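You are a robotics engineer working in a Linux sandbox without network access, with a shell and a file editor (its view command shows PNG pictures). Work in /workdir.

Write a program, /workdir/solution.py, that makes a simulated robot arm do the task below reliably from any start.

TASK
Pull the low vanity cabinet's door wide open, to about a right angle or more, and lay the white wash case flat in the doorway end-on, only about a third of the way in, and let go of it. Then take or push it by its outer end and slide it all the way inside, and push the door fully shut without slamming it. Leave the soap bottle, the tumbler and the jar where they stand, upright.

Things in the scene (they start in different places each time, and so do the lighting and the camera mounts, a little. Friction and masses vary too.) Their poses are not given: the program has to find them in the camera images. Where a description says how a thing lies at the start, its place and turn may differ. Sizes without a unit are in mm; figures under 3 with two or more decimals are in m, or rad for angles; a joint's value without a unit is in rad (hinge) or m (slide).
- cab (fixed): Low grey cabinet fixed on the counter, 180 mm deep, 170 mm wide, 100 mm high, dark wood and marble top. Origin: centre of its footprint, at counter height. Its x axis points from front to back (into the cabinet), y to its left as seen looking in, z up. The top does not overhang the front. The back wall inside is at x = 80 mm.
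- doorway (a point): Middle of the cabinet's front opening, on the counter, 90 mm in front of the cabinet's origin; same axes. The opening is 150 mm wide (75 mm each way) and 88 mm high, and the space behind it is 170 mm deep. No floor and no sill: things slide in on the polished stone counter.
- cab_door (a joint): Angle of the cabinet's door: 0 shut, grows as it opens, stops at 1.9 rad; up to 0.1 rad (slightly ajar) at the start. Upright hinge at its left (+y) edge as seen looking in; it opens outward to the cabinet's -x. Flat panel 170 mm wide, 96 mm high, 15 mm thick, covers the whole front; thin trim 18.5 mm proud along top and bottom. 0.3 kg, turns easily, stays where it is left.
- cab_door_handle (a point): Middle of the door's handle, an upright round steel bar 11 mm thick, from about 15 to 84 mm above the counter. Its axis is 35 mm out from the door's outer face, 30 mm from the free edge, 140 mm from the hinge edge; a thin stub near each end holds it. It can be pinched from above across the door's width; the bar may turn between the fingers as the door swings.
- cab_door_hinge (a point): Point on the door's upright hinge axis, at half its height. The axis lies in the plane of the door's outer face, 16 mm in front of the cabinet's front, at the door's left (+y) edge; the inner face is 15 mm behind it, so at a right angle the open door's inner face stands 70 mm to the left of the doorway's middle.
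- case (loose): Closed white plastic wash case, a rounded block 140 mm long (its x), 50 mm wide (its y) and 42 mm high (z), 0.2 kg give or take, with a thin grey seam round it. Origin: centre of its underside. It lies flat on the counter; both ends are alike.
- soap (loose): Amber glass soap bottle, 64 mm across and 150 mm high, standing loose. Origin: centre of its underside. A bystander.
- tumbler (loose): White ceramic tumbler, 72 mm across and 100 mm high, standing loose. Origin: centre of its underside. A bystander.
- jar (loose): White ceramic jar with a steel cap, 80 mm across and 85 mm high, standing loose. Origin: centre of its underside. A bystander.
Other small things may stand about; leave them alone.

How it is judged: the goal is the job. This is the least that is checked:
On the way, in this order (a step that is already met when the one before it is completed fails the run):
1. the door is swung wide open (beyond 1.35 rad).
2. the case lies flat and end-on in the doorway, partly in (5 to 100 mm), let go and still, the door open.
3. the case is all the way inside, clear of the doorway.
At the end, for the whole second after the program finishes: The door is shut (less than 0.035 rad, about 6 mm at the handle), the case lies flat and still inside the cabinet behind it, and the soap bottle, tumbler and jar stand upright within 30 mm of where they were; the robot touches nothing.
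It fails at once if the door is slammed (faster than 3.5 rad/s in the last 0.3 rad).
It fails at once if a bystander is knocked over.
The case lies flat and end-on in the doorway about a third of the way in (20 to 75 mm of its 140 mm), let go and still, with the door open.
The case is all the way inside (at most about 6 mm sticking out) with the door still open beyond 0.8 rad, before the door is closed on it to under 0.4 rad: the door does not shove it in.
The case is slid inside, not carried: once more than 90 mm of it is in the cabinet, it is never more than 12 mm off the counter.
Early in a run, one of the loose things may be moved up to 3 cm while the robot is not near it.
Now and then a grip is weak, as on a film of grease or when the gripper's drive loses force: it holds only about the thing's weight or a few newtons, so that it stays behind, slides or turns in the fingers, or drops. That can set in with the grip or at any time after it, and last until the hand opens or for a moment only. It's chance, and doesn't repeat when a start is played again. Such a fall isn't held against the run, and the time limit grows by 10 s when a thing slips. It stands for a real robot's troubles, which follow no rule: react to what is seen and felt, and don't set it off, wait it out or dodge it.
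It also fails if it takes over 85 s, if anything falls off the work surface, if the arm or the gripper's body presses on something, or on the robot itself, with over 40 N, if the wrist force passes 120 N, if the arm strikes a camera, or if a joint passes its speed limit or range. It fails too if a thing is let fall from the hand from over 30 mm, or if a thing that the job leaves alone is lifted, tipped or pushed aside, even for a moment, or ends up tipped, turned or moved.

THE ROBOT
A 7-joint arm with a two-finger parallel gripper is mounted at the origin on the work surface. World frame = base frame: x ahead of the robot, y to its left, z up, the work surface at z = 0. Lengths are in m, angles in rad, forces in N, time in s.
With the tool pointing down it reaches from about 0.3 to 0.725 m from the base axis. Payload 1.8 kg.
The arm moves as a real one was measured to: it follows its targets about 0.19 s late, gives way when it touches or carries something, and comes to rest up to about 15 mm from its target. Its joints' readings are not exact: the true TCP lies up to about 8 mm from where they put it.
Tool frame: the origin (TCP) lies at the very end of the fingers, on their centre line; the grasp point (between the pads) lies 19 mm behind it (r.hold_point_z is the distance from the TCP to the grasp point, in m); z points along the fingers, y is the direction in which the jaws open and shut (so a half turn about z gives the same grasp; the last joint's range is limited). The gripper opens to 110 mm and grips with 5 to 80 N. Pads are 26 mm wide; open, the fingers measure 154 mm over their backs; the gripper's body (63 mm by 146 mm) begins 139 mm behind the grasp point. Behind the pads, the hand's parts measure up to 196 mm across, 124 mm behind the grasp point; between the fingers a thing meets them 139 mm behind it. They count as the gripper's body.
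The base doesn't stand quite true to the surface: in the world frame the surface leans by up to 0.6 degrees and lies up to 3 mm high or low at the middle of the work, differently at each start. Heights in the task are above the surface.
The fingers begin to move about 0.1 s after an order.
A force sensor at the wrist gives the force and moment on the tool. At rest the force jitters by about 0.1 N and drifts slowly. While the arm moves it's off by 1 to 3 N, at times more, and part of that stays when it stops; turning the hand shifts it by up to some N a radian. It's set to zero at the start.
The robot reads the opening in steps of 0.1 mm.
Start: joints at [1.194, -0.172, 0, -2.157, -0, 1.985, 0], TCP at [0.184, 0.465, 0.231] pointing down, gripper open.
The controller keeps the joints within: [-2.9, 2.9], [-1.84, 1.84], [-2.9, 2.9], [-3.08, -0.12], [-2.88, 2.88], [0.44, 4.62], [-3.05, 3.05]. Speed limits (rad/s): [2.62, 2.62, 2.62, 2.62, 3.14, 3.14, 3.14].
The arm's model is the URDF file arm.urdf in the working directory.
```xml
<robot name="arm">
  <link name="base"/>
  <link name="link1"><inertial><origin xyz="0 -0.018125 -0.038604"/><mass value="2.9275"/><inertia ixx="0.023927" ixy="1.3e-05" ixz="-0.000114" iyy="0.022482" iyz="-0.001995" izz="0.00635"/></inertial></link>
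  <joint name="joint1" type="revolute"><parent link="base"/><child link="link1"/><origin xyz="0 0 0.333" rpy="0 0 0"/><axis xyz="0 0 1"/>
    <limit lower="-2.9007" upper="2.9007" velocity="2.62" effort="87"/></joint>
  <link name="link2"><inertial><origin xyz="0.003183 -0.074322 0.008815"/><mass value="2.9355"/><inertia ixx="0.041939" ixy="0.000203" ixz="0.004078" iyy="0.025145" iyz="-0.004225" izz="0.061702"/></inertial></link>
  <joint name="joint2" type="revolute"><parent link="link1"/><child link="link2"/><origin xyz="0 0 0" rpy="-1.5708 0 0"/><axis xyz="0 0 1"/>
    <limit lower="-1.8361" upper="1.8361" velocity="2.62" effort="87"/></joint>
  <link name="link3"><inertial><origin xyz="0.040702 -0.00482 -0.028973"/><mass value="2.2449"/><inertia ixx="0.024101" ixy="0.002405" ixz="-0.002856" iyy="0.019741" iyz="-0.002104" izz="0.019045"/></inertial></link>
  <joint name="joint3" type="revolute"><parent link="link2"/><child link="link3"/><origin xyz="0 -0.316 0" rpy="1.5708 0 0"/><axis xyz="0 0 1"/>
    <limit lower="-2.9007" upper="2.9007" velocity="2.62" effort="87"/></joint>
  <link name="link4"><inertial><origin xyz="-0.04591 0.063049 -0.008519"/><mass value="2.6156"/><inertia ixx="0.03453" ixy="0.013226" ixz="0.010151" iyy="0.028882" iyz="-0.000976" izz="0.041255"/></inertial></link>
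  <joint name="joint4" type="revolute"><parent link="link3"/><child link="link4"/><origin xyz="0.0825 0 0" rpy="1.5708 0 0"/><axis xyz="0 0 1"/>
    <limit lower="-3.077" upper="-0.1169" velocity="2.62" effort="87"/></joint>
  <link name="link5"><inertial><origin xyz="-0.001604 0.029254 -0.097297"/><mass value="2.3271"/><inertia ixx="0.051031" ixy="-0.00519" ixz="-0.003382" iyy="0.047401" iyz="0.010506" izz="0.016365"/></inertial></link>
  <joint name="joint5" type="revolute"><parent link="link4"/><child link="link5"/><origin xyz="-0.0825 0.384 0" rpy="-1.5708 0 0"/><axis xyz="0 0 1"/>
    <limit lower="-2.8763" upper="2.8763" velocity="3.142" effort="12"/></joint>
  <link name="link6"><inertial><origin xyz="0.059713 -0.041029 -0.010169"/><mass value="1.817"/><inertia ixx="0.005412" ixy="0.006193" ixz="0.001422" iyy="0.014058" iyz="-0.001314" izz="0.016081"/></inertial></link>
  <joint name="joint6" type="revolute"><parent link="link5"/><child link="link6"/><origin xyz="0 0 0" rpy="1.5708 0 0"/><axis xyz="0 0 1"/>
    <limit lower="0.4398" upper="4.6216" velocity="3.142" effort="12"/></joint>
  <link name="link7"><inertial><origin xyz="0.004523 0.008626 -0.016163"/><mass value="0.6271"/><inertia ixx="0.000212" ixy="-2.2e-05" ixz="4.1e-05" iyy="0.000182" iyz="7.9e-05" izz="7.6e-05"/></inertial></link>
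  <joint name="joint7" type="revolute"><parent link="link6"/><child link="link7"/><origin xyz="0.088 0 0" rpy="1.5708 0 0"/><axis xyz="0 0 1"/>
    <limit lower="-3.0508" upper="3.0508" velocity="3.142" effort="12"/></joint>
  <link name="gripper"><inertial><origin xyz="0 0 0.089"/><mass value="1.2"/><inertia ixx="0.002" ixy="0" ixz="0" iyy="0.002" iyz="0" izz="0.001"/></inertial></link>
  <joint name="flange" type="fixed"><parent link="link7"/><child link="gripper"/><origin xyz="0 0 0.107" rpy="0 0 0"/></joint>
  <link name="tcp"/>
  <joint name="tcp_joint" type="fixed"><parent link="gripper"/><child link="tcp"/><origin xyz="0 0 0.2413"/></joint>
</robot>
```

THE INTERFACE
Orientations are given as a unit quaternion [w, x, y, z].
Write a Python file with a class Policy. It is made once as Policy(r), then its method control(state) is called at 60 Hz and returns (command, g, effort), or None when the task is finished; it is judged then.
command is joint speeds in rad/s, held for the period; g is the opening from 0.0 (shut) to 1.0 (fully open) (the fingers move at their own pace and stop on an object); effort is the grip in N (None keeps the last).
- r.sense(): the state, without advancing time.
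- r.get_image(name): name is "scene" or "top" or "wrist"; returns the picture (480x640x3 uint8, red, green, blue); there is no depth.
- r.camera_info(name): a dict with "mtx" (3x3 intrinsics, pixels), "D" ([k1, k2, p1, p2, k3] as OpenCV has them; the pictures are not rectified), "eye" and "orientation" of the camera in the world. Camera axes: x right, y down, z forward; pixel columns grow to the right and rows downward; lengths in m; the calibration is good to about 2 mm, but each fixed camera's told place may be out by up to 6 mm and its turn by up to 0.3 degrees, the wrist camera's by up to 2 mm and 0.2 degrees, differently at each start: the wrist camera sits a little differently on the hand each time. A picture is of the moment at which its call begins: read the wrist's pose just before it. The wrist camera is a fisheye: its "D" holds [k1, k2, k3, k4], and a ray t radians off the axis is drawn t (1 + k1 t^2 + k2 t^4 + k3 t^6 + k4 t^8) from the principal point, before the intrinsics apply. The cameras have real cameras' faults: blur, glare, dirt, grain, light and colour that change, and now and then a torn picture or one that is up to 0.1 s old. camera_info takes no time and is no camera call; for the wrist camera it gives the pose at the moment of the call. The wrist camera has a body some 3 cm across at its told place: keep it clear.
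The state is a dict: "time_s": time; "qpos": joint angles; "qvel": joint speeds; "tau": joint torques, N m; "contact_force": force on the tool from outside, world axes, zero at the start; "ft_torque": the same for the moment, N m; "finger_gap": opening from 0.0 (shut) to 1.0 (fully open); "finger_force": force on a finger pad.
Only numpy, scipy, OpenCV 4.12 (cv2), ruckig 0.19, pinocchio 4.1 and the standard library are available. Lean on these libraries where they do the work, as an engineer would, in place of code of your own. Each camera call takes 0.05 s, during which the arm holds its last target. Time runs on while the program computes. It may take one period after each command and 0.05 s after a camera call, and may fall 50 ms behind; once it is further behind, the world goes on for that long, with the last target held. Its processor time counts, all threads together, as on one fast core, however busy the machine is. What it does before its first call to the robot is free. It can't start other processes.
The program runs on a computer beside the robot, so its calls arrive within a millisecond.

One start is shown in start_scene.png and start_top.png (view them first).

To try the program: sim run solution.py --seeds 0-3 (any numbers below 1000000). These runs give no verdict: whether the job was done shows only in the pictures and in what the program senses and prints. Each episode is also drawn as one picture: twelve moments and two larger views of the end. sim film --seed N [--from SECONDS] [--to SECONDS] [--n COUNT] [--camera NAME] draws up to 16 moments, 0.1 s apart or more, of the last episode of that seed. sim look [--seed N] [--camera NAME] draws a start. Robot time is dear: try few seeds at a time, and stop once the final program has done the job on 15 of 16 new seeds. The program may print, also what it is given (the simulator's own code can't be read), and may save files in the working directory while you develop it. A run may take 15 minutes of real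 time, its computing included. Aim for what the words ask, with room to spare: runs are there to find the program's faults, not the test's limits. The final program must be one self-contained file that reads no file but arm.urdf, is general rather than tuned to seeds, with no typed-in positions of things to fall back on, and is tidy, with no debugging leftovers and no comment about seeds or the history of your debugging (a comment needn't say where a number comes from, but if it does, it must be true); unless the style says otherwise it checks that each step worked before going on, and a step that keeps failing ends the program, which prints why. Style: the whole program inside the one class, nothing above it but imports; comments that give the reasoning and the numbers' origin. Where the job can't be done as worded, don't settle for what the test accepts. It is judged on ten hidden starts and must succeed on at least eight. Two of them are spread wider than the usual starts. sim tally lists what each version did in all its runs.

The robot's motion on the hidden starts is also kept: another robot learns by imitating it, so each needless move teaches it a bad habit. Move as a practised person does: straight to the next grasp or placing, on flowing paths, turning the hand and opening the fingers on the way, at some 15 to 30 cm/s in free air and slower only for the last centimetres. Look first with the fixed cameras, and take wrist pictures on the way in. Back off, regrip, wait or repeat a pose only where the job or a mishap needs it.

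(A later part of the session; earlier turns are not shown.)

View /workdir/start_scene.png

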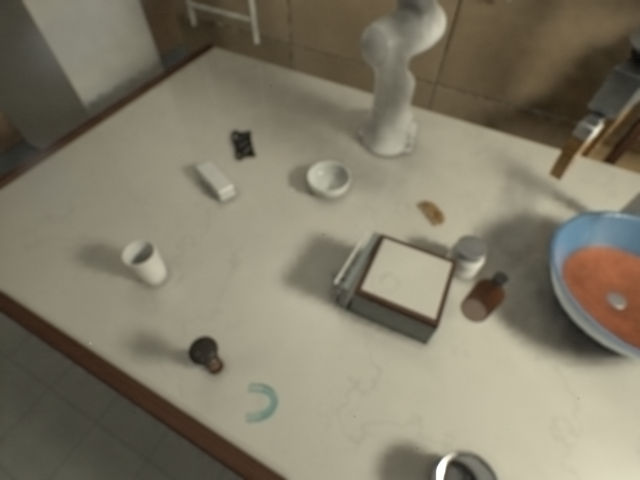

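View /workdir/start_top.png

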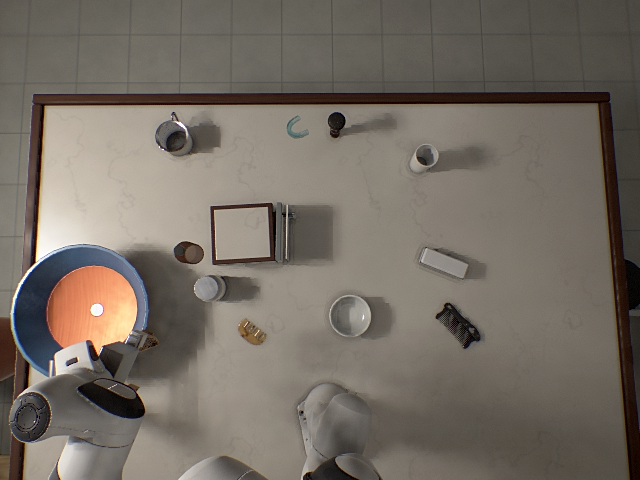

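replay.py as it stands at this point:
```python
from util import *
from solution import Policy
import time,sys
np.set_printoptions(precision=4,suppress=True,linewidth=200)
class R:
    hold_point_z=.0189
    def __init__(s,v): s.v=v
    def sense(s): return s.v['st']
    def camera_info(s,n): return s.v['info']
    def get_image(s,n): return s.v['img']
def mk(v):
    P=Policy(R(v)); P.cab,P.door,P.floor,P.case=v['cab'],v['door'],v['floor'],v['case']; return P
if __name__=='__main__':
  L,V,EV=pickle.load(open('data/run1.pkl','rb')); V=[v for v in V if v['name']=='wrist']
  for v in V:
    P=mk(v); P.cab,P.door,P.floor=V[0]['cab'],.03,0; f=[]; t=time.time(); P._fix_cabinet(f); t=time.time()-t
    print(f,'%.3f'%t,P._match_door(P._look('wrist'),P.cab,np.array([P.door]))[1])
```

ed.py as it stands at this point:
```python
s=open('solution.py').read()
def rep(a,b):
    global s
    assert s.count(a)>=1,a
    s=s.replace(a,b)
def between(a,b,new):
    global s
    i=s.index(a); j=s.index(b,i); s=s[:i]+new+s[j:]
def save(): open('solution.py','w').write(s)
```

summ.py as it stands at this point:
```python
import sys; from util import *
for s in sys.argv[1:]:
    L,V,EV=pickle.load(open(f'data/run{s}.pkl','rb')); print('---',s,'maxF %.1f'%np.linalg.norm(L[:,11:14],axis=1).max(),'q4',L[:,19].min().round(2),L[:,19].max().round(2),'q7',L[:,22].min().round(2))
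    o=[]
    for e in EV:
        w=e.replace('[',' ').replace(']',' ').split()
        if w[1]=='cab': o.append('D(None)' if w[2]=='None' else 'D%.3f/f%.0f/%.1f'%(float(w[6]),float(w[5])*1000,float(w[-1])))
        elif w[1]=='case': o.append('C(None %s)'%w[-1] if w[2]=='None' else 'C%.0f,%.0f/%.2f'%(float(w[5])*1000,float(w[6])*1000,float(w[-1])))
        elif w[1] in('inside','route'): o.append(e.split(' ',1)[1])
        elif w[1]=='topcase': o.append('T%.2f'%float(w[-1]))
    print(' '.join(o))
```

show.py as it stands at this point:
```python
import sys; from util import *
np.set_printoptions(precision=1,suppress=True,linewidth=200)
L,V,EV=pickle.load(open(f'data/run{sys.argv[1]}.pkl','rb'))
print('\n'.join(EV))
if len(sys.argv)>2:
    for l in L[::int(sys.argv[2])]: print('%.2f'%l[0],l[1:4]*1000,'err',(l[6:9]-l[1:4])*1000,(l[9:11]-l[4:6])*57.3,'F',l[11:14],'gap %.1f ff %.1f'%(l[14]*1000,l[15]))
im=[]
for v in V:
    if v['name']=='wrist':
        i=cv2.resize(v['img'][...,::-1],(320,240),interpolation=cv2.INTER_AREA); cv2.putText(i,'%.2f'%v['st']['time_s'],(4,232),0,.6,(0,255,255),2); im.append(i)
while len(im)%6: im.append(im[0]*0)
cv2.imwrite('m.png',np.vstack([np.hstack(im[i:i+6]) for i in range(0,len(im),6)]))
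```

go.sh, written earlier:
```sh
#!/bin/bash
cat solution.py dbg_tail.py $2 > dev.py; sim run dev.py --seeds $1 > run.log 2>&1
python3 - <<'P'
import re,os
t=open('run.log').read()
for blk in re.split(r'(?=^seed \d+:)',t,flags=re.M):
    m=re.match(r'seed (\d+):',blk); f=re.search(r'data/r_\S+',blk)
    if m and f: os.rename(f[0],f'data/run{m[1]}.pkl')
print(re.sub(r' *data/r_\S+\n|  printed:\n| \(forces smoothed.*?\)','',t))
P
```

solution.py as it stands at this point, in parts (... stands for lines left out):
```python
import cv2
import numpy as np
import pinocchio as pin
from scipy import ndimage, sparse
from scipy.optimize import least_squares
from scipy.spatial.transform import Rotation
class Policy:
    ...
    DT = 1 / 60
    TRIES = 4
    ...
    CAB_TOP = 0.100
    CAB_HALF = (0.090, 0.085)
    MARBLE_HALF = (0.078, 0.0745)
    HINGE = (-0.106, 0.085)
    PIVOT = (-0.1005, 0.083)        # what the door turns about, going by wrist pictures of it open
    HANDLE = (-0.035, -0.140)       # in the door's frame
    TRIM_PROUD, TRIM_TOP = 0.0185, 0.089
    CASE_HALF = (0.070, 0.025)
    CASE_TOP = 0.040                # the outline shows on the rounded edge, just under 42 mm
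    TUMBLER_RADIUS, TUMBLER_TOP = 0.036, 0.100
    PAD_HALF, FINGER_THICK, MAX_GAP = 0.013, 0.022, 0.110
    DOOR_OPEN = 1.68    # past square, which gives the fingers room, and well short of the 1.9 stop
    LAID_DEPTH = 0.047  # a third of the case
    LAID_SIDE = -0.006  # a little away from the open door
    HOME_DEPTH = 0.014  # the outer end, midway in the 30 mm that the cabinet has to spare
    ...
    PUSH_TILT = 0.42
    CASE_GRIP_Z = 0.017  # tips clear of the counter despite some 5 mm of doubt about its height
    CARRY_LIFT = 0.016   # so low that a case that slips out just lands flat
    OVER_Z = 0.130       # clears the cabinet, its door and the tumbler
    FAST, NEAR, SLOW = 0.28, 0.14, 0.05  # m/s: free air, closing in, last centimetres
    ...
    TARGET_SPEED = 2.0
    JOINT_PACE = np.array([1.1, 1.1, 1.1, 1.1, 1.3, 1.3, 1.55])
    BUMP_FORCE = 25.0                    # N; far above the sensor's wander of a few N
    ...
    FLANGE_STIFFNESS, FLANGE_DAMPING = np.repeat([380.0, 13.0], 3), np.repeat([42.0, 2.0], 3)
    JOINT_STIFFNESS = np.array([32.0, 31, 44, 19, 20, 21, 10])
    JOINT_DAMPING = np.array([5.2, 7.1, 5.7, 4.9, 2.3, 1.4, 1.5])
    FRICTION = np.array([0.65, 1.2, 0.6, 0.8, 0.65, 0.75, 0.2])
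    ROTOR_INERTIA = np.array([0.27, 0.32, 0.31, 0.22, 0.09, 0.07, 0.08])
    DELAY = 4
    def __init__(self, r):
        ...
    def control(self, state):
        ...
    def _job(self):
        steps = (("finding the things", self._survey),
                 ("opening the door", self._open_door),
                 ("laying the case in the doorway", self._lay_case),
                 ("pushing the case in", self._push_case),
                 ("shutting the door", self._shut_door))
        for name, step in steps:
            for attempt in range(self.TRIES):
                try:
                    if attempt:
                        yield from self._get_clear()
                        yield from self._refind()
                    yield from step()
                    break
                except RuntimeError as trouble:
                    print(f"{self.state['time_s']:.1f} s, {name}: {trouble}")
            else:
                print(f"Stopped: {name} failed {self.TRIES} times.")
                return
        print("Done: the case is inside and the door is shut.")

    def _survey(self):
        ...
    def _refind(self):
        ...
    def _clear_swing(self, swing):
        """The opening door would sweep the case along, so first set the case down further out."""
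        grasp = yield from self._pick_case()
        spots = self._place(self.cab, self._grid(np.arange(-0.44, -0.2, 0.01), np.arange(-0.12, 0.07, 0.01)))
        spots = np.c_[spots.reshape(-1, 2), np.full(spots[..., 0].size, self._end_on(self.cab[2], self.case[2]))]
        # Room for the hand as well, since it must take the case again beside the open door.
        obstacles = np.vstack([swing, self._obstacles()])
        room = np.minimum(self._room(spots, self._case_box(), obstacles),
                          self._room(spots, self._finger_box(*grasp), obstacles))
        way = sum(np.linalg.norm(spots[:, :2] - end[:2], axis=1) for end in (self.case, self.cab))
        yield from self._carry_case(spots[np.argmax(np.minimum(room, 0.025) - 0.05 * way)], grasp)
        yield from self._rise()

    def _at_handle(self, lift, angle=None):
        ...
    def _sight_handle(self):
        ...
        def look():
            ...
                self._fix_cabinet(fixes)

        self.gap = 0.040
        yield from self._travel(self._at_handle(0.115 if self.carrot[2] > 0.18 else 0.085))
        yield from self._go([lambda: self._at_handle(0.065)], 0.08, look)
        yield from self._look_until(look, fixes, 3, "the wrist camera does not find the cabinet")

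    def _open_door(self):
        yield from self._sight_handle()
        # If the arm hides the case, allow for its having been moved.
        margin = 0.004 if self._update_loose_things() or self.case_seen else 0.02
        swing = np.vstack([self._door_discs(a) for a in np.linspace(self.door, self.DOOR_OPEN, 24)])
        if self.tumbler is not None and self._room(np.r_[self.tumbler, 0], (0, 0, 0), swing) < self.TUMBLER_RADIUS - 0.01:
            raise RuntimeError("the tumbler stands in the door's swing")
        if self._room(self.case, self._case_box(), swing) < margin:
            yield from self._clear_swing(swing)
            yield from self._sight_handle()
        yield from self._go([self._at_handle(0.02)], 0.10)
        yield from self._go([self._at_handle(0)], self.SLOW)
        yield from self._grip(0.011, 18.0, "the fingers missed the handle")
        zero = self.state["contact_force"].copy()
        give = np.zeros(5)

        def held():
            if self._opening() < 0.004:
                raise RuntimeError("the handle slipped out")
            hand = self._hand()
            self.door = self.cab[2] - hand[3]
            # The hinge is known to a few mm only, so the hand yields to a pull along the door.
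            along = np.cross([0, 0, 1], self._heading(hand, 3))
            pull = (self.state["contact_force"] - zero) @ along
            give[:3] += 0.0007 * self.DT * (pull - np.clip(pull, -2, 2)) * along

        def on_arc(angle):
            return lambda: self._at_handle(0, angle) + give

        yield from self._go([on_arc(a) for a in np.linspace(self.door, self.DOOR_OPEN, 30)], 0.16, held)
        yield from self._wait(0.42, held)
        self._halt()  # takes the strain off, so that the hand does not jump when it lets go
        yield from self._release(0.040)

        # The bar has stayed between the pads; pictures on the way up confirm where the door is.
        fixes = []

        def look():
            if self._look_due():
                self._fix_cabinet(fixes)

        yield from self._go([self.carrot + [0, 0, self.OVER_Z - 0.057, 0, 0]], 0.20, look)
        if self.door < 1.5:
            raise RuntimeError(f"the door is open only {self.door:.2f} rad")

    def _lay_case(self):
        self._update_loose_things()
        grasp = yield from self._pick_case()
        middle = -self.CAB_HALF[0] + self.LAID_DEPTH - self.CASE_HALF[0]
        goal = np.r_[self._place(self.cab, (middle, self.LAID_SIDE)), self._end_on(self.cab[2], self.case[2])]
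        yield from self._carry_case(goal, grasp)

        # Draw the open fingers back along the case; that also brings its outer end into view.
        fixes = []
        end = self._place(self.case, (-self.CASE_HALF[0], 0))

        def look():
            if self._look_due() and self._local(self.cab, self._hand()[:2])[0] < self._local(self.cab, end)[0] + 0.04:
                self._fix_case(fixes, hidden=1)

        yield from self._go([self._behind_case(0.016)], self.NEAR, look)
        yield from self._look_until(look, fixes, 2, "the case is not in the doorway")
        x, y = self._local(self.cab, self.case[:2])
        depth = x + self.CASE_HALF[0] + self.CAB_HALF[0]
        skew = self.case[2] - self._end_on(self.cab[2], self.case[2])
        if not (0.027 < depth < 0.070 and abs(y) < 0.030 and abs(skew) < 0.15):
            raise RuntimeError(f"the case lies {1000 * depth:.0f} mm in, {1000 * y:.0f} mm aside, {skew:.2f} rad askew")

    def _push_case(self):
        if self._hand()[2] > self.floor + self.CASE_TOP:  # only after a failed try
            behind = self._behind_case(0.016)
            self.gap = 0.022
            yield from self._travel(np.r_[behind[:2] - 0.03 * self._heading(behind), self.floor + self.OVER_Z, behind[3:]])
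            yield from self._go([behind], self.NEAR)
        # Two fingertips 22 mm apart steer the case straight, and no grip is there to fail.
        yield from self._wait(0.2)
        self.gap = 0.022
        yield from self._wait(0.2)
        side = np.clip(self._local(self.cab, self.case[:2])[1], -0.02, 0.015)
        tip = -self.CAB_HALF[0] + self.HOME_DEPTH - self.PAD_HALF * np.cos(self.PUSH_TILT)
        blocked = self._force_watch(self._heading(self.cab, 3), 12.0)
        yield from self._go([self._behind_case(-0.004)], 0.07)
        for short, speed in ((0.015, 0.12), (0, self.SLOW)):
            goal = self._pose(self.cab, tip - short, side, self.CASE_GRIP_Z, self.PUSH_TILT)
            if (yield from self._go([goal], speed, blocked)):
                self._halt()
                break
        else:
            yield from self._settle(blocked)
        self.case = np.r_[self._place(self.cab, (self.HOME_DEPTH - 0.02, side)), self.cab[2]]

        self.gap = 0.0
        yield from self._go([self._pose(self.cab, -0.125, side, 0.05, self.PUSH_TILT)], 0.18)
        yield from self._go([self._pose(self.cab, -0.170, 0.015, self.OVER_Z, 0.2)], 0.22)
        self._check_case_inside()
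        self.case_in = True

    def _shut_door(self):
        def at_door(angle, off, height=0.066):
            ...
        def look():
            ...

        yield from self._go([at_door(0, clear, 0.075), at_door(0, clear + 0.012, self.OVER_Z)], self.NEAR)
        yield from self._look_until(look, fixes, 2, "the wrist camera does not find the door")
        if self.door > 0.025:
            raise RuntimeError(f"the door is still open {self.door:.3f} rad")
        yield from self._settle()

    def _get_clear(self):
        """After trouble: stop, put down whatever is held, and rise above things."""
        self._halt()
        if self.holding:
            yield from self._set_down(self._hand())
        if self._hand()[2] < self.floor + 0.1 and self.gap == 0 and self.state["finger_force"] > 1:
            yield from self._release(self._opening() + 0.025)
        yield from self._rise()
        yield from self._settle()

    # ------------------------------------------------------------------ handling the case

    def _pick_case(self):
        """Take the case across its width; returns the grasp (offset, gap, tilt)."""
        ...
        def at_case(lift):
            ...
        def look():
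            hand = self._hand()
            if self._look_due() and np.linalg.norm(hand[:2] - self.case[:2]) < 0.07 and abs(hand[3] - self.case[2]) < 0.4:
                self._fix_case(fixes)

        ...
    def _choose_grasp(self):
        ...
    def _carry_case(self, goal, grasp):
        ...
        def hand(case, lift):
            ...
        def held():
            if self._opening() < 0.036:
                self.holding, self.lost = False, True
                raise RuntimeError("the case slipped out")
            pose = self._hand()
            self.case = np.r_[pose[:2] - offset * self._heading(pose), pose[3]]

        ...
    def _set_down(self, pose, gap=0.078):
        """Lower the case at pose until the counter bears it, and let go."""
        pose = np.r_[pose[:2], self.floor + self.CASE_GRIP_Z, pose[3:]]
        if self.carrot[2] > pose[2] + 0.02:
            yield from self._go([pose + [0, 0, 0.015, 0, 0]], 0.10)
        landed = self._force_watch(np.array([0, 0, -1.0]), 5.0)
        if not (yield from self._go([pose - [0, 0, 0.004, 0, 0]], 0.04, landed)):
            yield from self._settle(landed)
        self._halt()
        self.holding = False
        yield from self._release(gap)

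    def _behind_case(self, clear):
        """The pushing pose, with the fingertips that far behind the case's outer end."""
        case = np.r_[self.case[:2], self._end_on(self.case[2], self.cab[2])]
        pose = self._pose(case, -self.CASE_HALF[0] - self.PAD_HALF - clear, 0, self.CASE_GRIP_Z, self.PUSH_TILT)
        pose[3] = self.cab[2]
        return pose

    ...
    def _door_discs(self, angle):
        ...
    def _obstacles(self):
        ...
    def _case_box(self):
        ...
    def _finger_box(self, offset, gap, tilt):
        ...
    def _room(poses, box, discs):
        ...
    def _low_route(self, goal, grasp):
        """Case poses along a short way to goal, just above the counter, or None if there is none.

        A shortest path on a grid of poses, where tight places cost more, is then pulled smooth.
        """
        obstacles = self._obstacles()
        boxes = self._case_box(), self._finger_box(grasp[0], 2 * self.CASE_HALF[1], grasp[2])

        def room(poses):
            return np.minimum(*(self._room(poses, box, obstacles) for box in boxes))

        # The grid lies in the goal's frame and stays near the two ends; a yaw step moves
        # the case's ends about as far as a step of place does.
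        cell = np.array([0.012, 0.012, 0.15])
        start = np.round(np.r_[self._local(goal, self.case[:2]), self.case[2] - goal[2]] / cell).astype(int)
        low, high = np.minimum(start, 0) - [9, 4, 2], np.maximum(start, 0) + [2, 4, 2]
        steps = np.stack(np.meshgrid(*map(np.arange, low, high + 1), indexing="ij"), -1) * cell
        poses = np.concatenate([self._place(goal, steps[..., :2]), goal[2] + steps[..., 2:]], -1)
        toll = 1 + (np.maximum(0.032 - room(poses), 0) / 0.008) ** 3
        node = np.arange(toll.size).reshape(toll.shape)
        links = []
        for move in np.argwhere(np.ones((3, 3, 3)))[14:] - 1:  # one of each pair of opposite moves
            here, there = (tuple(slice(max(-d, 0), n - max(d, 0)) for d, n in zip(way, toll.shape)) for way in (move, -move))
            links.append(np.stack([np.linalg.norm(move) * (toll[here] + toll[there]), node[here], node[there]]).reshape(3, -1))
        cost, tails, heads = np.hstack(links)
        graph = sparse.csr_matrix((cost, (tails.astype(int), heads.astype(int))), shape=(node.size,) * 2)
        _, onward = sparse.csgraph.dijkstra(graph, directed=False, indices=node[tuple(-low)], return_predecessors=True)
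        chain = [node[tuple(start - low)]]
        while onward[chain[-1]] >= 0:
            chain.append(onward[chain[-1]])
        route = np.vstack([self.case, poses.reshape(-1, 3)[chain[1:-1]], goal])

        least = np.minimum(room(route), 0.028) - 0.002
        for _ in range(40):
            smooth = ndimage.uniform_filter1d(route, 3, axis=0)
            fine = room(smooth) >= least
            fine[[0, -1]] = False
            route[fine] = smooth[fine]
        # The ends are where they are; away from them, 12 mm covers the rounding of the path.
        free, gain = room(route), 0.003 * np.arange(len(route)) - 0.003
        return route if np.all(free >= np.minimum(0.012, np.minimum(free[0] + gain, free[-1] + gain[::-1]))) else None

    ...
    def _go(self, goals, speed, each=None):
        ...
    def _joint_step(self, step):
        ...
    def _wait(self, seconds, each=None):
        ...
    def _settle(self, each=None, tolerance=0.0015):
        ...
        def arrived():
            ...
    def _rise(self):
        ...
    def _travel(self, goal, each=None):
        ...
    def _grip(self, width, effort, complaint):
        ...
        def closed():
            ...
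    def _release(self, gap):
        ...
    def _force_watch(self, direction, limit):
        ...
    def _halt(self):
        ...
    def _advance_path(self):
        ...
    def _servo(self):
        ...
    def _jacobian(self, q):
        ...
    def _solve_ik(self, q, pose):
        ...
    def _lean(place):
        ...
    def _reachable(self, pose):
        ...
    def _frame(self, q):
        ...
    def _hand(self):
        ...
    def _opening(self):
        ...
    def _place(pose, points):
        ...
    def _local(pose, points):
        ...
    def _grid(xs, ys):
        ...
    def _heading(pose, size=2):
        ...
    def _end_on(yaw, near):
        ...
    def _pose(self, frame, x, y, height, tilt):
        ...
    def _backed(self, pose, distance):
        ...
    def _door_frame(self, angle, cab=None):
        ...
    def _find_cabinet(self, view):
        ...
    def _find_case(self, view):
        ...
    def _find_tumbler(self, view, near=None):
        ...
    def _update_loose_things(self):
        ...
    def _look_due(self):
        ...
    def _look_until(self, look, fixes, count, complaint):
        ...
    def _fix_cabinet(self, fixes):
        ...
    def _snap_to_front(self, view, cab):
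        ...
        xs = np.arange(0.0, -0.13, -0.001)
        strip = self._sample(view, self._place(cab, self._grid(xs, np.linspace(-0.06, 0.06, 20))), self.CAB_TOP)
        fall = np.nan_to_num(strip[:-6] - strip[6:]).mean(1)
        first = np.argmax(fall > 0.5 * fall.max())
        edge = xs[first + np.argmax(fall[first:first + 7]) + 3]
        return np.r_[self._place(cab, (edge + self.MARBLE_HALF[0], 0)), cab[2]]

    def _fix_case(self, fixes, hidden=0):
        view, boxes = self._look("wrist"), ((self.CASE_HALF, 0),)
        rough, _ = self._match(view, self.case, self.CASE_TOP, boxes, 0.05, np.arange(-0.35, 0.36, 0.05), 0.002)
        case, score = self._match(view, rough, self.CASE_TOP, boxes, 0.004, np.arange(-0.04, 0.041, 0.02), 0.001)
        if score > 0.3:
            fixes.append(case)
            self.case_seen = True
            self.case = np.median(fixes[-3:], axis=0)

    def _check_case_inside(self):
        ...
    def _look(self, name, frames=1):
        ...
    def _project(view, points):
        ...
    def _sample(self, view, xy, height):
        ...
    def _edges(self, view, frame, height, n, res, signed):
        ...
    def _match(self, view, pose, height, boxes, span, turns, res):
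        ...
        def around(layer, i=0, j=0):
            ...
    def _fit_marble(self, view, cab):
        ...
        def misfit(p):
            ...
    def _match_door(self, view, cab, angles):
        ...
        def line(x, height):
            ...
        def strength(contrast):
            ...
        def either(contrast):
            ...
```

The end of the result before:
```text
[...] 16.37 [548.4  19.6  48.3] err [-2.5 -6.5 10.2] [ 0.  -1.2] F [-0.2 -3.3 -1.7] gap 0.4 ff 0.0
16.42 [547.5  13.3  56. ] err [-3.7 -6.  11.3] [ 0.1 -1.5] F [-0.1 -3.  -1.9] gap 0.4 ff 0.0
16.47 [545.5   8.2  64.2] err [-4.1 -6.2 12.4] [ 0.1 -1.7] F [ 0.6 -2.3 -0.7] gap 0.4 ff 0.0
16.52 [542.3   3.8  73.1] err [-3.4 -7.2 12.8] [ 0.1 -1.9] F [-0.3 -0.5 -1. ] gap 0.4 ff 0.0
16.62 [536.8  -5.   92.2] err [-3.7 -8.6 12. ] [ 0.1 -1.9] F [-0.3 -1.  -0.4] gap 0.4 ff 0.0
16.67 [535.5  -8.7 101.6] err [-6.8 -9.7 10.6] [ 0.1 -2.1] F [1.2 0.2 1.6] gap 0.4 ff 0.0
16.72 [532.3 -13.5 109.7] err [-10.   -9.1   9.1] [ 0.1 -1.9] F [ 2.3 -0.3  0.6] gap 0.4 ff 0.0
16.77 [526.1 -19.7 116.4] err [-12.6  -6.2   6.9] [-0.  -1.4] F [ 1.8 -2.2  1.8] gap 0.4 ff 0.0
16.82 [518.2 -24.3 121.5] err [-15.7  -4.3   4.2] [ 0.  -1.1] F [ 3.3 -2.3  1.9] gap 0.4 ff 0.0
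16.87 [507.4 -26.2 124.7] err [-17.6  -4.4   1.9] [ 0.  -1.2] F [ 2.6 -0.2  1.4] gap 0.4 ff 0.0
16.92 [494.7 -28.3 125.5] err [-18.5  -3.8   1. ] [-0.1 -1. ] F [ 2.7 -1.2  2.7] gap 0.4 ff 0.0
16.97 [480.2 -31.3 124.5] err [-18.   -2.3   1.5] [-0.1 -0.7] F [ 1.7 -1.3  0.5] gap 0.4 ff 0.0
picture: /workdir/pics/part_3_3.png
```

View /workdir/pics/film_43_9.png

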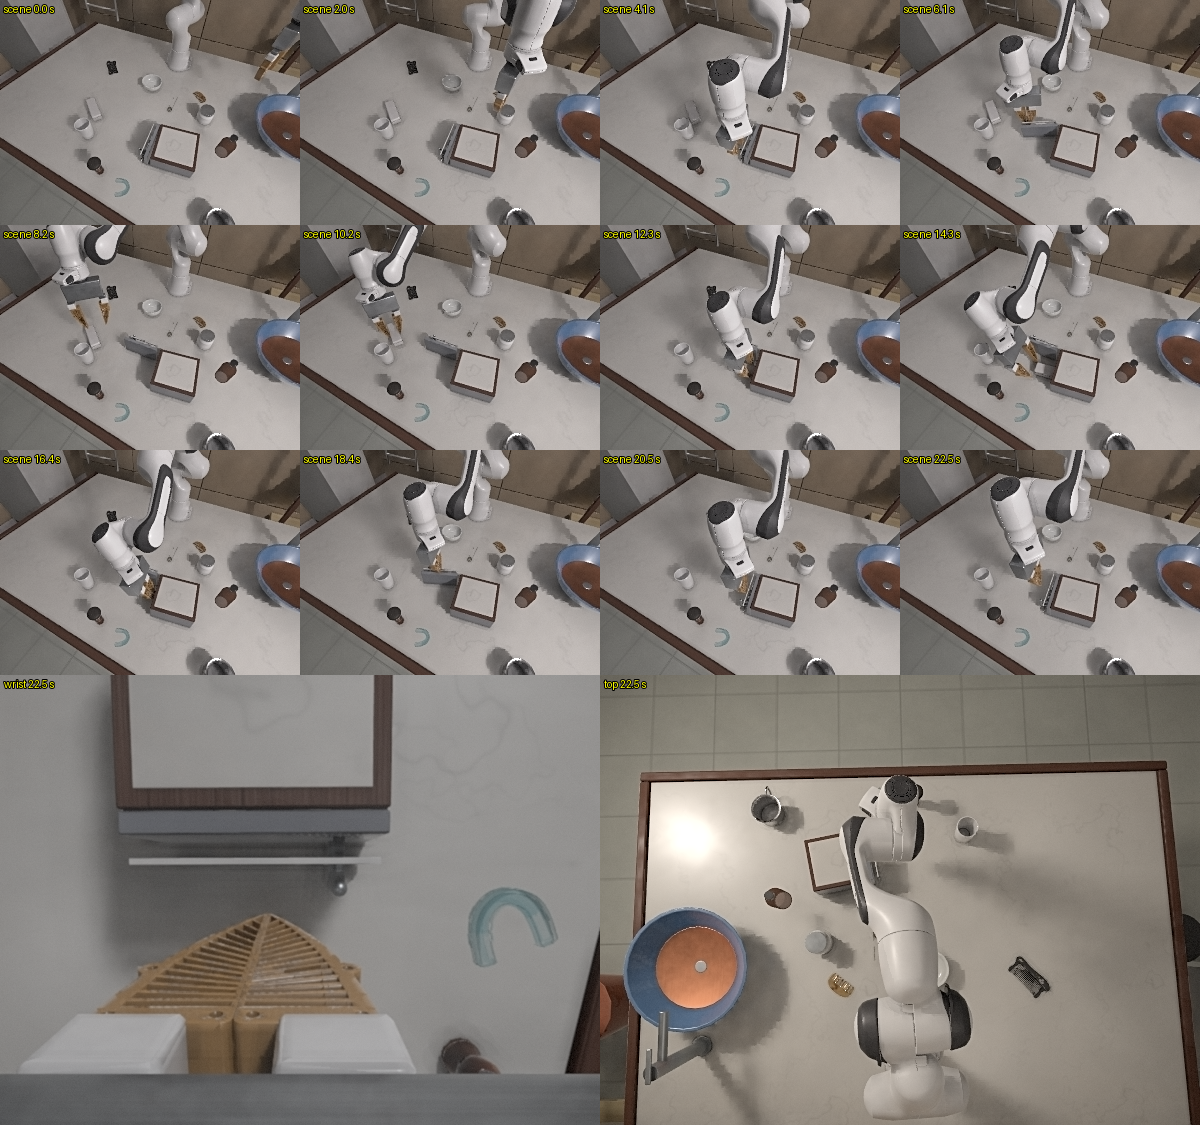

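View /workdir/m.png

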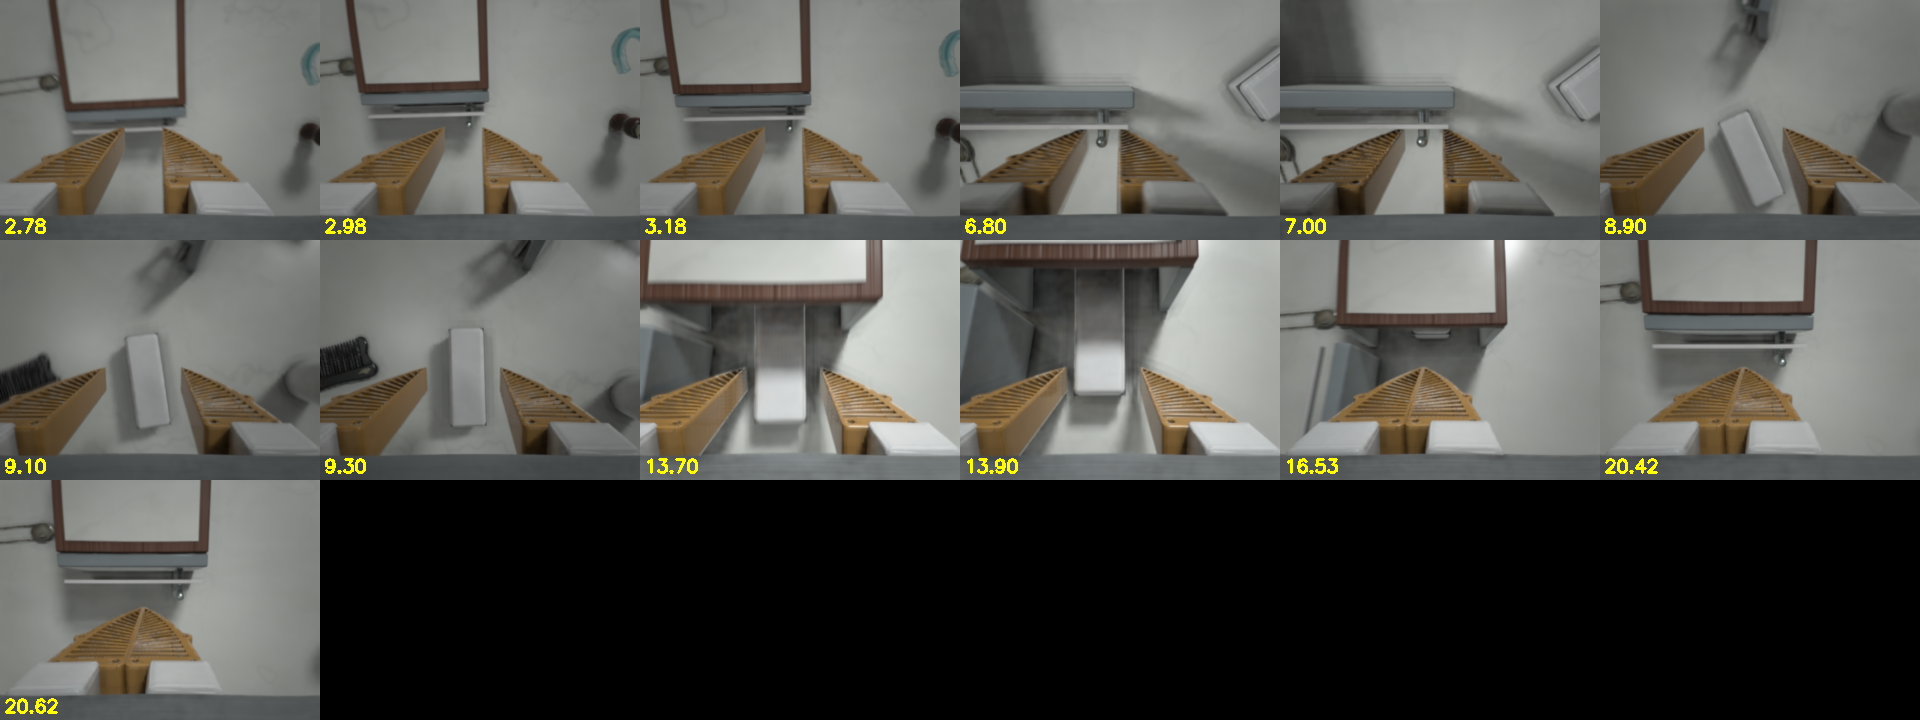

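```bash
cd /workdir; cat > t3.py <<'E'
from replay import *
import solution
P=Policy(R(None)); P.cab=np.array([0.6383,0.1153,1.6898]); P.tumbler=np.array([0.7201,-0.2202]); P.door=1.6853; P.case=np.array([.5092,-.2707,1.45])
src=open('solution.py').read().replace("        return route if np.all(free","        print(free.round(3)*1000)\n        return route if np.all(free"); ns={}; exec(src,ns); P.__class__=ns['Policy']
r=P._low_route(np.r_[P._place(P.cab,(-.113,-.006)),P.cab[2]],(0,.078,.2))
E
python3 t3.py
```

```text
[39. 37. 34. 30. 26. 26. 28. 26. 26. 24. 15. 10. 10. 11. 12. 14. 17. 23. 26. 29. 31. 33. 35. 36. 36. 36. 36. 28.]
```

```bash
cd /workdir; python3 - <<'E'
from ed import *
rep("self.holding, self.lost = False, True","self.holding = False")
between("    def _get_clear","        yield from self._rise()\n        yield from self._settle()",'''    def _get_clear(self):
        """After trouble: stop, let go of whatever is held, and rise above things."""
        if np.linalg.norm(self.state["contact_force"]) > 12:
            self._halt()
        if self.holding:
            yield from self._set_down(self.carrot)
        elif self.gap == 0 and self._opening() > 0.004:
            yield from self._release(min(self._opening() + 0.025, self.MAX_GAP))
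''')
rep('''        # If the arm hides the case''','''        if self.door > 1.55:  # an earlier try got it far enough
            return
        # If the arm hides the case''')
rep('''0.20, look)
        if self.door < 1.5:''','''0.20, look)
        yield from self._look_until(look, fixes, 1, "the wrist camera does not find the door")
        if self.door < 1.55:''')
rep("        yield from self._go([self._behind_case(0.016)], self.NEAR, look)","        yield from self._go([lambda: self._behind_case(0.016)], self.NEAR, look)")
rep("self._fix_case(fixes, hidden=1)","self._fix_case(fixes)")
rep("def _fix_case(self, fixes, hidden=0):","def _fix_case(self, fixes):")
rep("0.027 < depth < 0.070","0.024 < depth < 0.068")
rep("0, self.CASE_GRIP_Z, self.PUSH_TILT)\n        pose[3]","0, self.CASE_GRIP_Z, 0.2)\n        pose[3]")
rep("            yield from self._settle(blocked)","            yield from self._settle(blocked, tolerance=0.002)")
rep('''        self.case = np.r_[self._place(self.cab, (self.HOME_DEPTH - 0.02, side)), self.cab[2]]
''','''        end = self._local(self.cab, self._hand()[:2])[0] + self.PAD_HALF * np.cos(self.PUSH_TILT)
        self.case = np.r_[self._place(self.cab, (end + self.CASE_HALF[0], side)), self.cab[2]]
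''')
rep('''        self._check_case_inside()
''','''        if end < -self.CAB_HALF[0] + 0.003:
            raise RuntimeError("something stopped the push short")
        self._check_case_inside()
''')
save()
E
cat > inj.py <<'E'
_Q=Policy
class Policy(_Q):
    fired=set()
    def control(s,st):
        o=_Q.control(s,st)
        if o is None: return o
        c,g,e=o; t=st['time_s']
        # handle slip: fingers open until the hand has left the bar
        if s.stepname=='_open_door' and 0.5<(s.door or 0)<0.8 and 'h' not in s.fired: s.fired.add('h'); s.t1=t
        if 'h' in s.fired and t<s.t1+.35: g=.2
        # case left behind on the last stretch
        if s.holding and s.stepname=='_carry_case' and s._local(s.cab,s.case[:2])[0]>-.175 and 'c' not in s.fired: s.fired.add('c'); s.t2=t
        if 'c' in s.fired and t<s.t2+.3: g=.52
        # push stops short once
        if s.stepname=='_push_case' and 'p' not in s.fired:
            s.HOME_DEPTH=-.02
        if s.stepname=='_get_clear' and s.HOME_DEPTH<0: s.fired.add('p'); s.HOME_DEPTH=.014
        return c,g,e
E
./go.sh 3-3; python3 summ.py 3; ./go.sh 15-15 inj.py; python3 show.py 15
```

View /workdir/m.png

```text
seed 3: ran (23.08 s, 0.23 s of it while the program computed)
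  peaks: {'wrist_N': 7.85, 'joint_speed': 0.51}
    Done: the case is inside and the door is shut.
seed 3 drawn, picture: /workdir/pics/film_47_3.png
1 run

--- 3 maxF 16.8 q4 -2.29 -1.38 q7 -2.19
D0.000/f-2/1.7 D0.010/f-3/2.4 D0.010/f-3/2.5 T0.86 D1.685/f-3/1.6 D1.685/f-3/1.6 T0.30 C-366,179/0.78 C-367,176/0.89 C-368,174/0.93 route [0.    0.078 0.2  ] None C-110,-6/0.41 C-110,-6/0.47 inside 0.8366 [-0.085 -0.006] D0.010/f-4/2.7 D0.015/f-4/2.6
seed 15: ran (33.54 s, 0.24 s of it while the program computed)
  peaks: {'wrist_N': 10.75, 'joint_speed': 0.51}
    5.6 s, opening the door: the handle slipped out
    17.9 s, laying the case in the doorway: the case lies 10 mm in, -3 mm aside, -0.04 rad askew
    24.6 s, pushing the case in: something stopped the push short
    Done: the case is inside and the door is shut.
seed 15 drawn, picture: /workdir/pics/film_48_15.png
1 run

0.02 tumbler [ 0.7001 -0.3503] cab [0.5654 0.2847 1.4308] 0.04 case [ 0.524  -0.3211  1.32  ]
0.02 >> _open_door
2.44 cab [0.5651 0.2806 1.4409 0.0017 0.06  ] z 0.1767 sc 1.5388
2.64 cab [ 0.5643  0.2784  1.4484 -0.0018  0.055 ] z 0.166 sc 2.0334
2.84 cab [ 0.5644  0.2786  1.4486 -0.0023  0.055 ] z 0.1494 sc 1.9719
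2.94 tumbler [ 0.6991 -0.3564] cab [0.5644 0.2786 1.4484] 0.055 case [ 0.5231 -0.3272  1.32  ]
2.94 topcase [ 0.5236 -0.3253  1.32  ] 0.8221
3.77 >> _grip
5.58 >> _get_clear
6.61 >> _open_door
6.88 cab [ 0.5644  0.2786  1.4484 -0.0018  0.8302] z 0.1295 sc 1.3789
7.12 cab [ 0.5644  0.2786  1.4484 -0.0018  0.8552] z 0.1364 sc 1.7406
7.33 cab [ 0.5644  0.2786  1.4484 -0.0018  0.8527] z 0.1299 sc 1.8816
7.39 tumbler [ 0.6991 -0.3564] cab [0.5644 0.2786 1.4484] 0.8527 case [ 0.5236 -0.3253  1.32  ]
7.39 topcase [ 0.5421 -0.3094  1.32  ] 0.7936
8.22 >> _grip
9.93 >> _release
10.14 cab [ 0.5644  0.2786  1.4484 -0.0018  1.6919] z 0.0547 sc 1.4401
10.34 cab [ 0.5644  0.2786  1.4484 -0.0018  1.6869] z 0.0559 sc 1.4476
10.47 tumbler [ 0.6991 -0.3564] cab [0.5644 0.2786 1.4484] 1.6894 case [ 0.5421 -0.3094  1.32  ]
10.47 topcase [ 0.5421 -0.3094  1.32  ] 0.7939
10.47 >> _pick_case
12.09 case [ 0.5514 -0.3097  1.34  ] [-0.5854 -0.0589] z 0.1292 sc 0.3495
12.29 case [ 0.5422 -0.3137  1.32  ] [-0.588  -0.0546] z 0.1274 sc 0.8596
12.49 case [ 0.5463 -0.3177  1.33  ] [-0.59   -0.0544] z 0.112 sc 0.9717
13.16 >> _grip
13.68 >> _carry_case
13.68 route [0.    0.078 0.2  ] 0.042
16.36 >> _set_down
16.71 >> _release
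17.38 case [0.5483 0.1225 1.4084] [-0.1569 -0.0031] z 0.0197 sc 0.4924
17.57 case [0.5494 0.1294 1.4084] [-0.1534 -0.0032] z 0.0183 sc 0.8043
17.77 case [0.55   0.1389 1.4284] [-0.1499 -0.0034] z 0.0166 sc 0.825
17.86 >> _get_clear
18.76 tumbler [ 0.6991 -0.3564] cab [0.5644 0.2786 1.4484] 1.6894 case [0.5494 0.1294 1.4084]
18.76 topcase [0.5494 0.1294 1.4084] 0.2078
18.76 >> _pick_case
19.14 case [0.5509 0.1322 1.4284] [-0.1469 -0.0045] z 0.1277 sc 0.8217
19.34 case [0.5499 0.1182 1.4284] [-0.1539 -0.0048] z 0.1269 sc 0.7324
19.54 case [0.5508 0.1211 1.4284] [-0.1579 -0.0057] z 0.111 sc 0.7363
20.21 >> _grip
20.74 >> _carry_case
20.74 route [0.    0.078 0.2  ] 0.0411
21.09 >> _set_down
21.52 >> _release
22.18 case [0.5556 0.1739 1.4484] [-0.105 -0.004] z 0.0147 sc 0.3928
22.38 case [0.5555 0.1819 1.4484] [-0.101  -0.0035] z 0.0152 sc 0.4021
22.38 >> _push_case
24.59 >> _get_clear
24.99 >> _push_case
28.02 inside 0.693 [-0.077  0.011]
28.02 >> _shut_door
31.93 cab [ 0.5642  0.2808  1.4532 -0.0024  0.005 ] z 0.0924 sc 2.2785
32.12 cab [ 0.5645  0.2807  1.4524 -0.0028  0.01  ] z 0.1194 sc 2.3255
```

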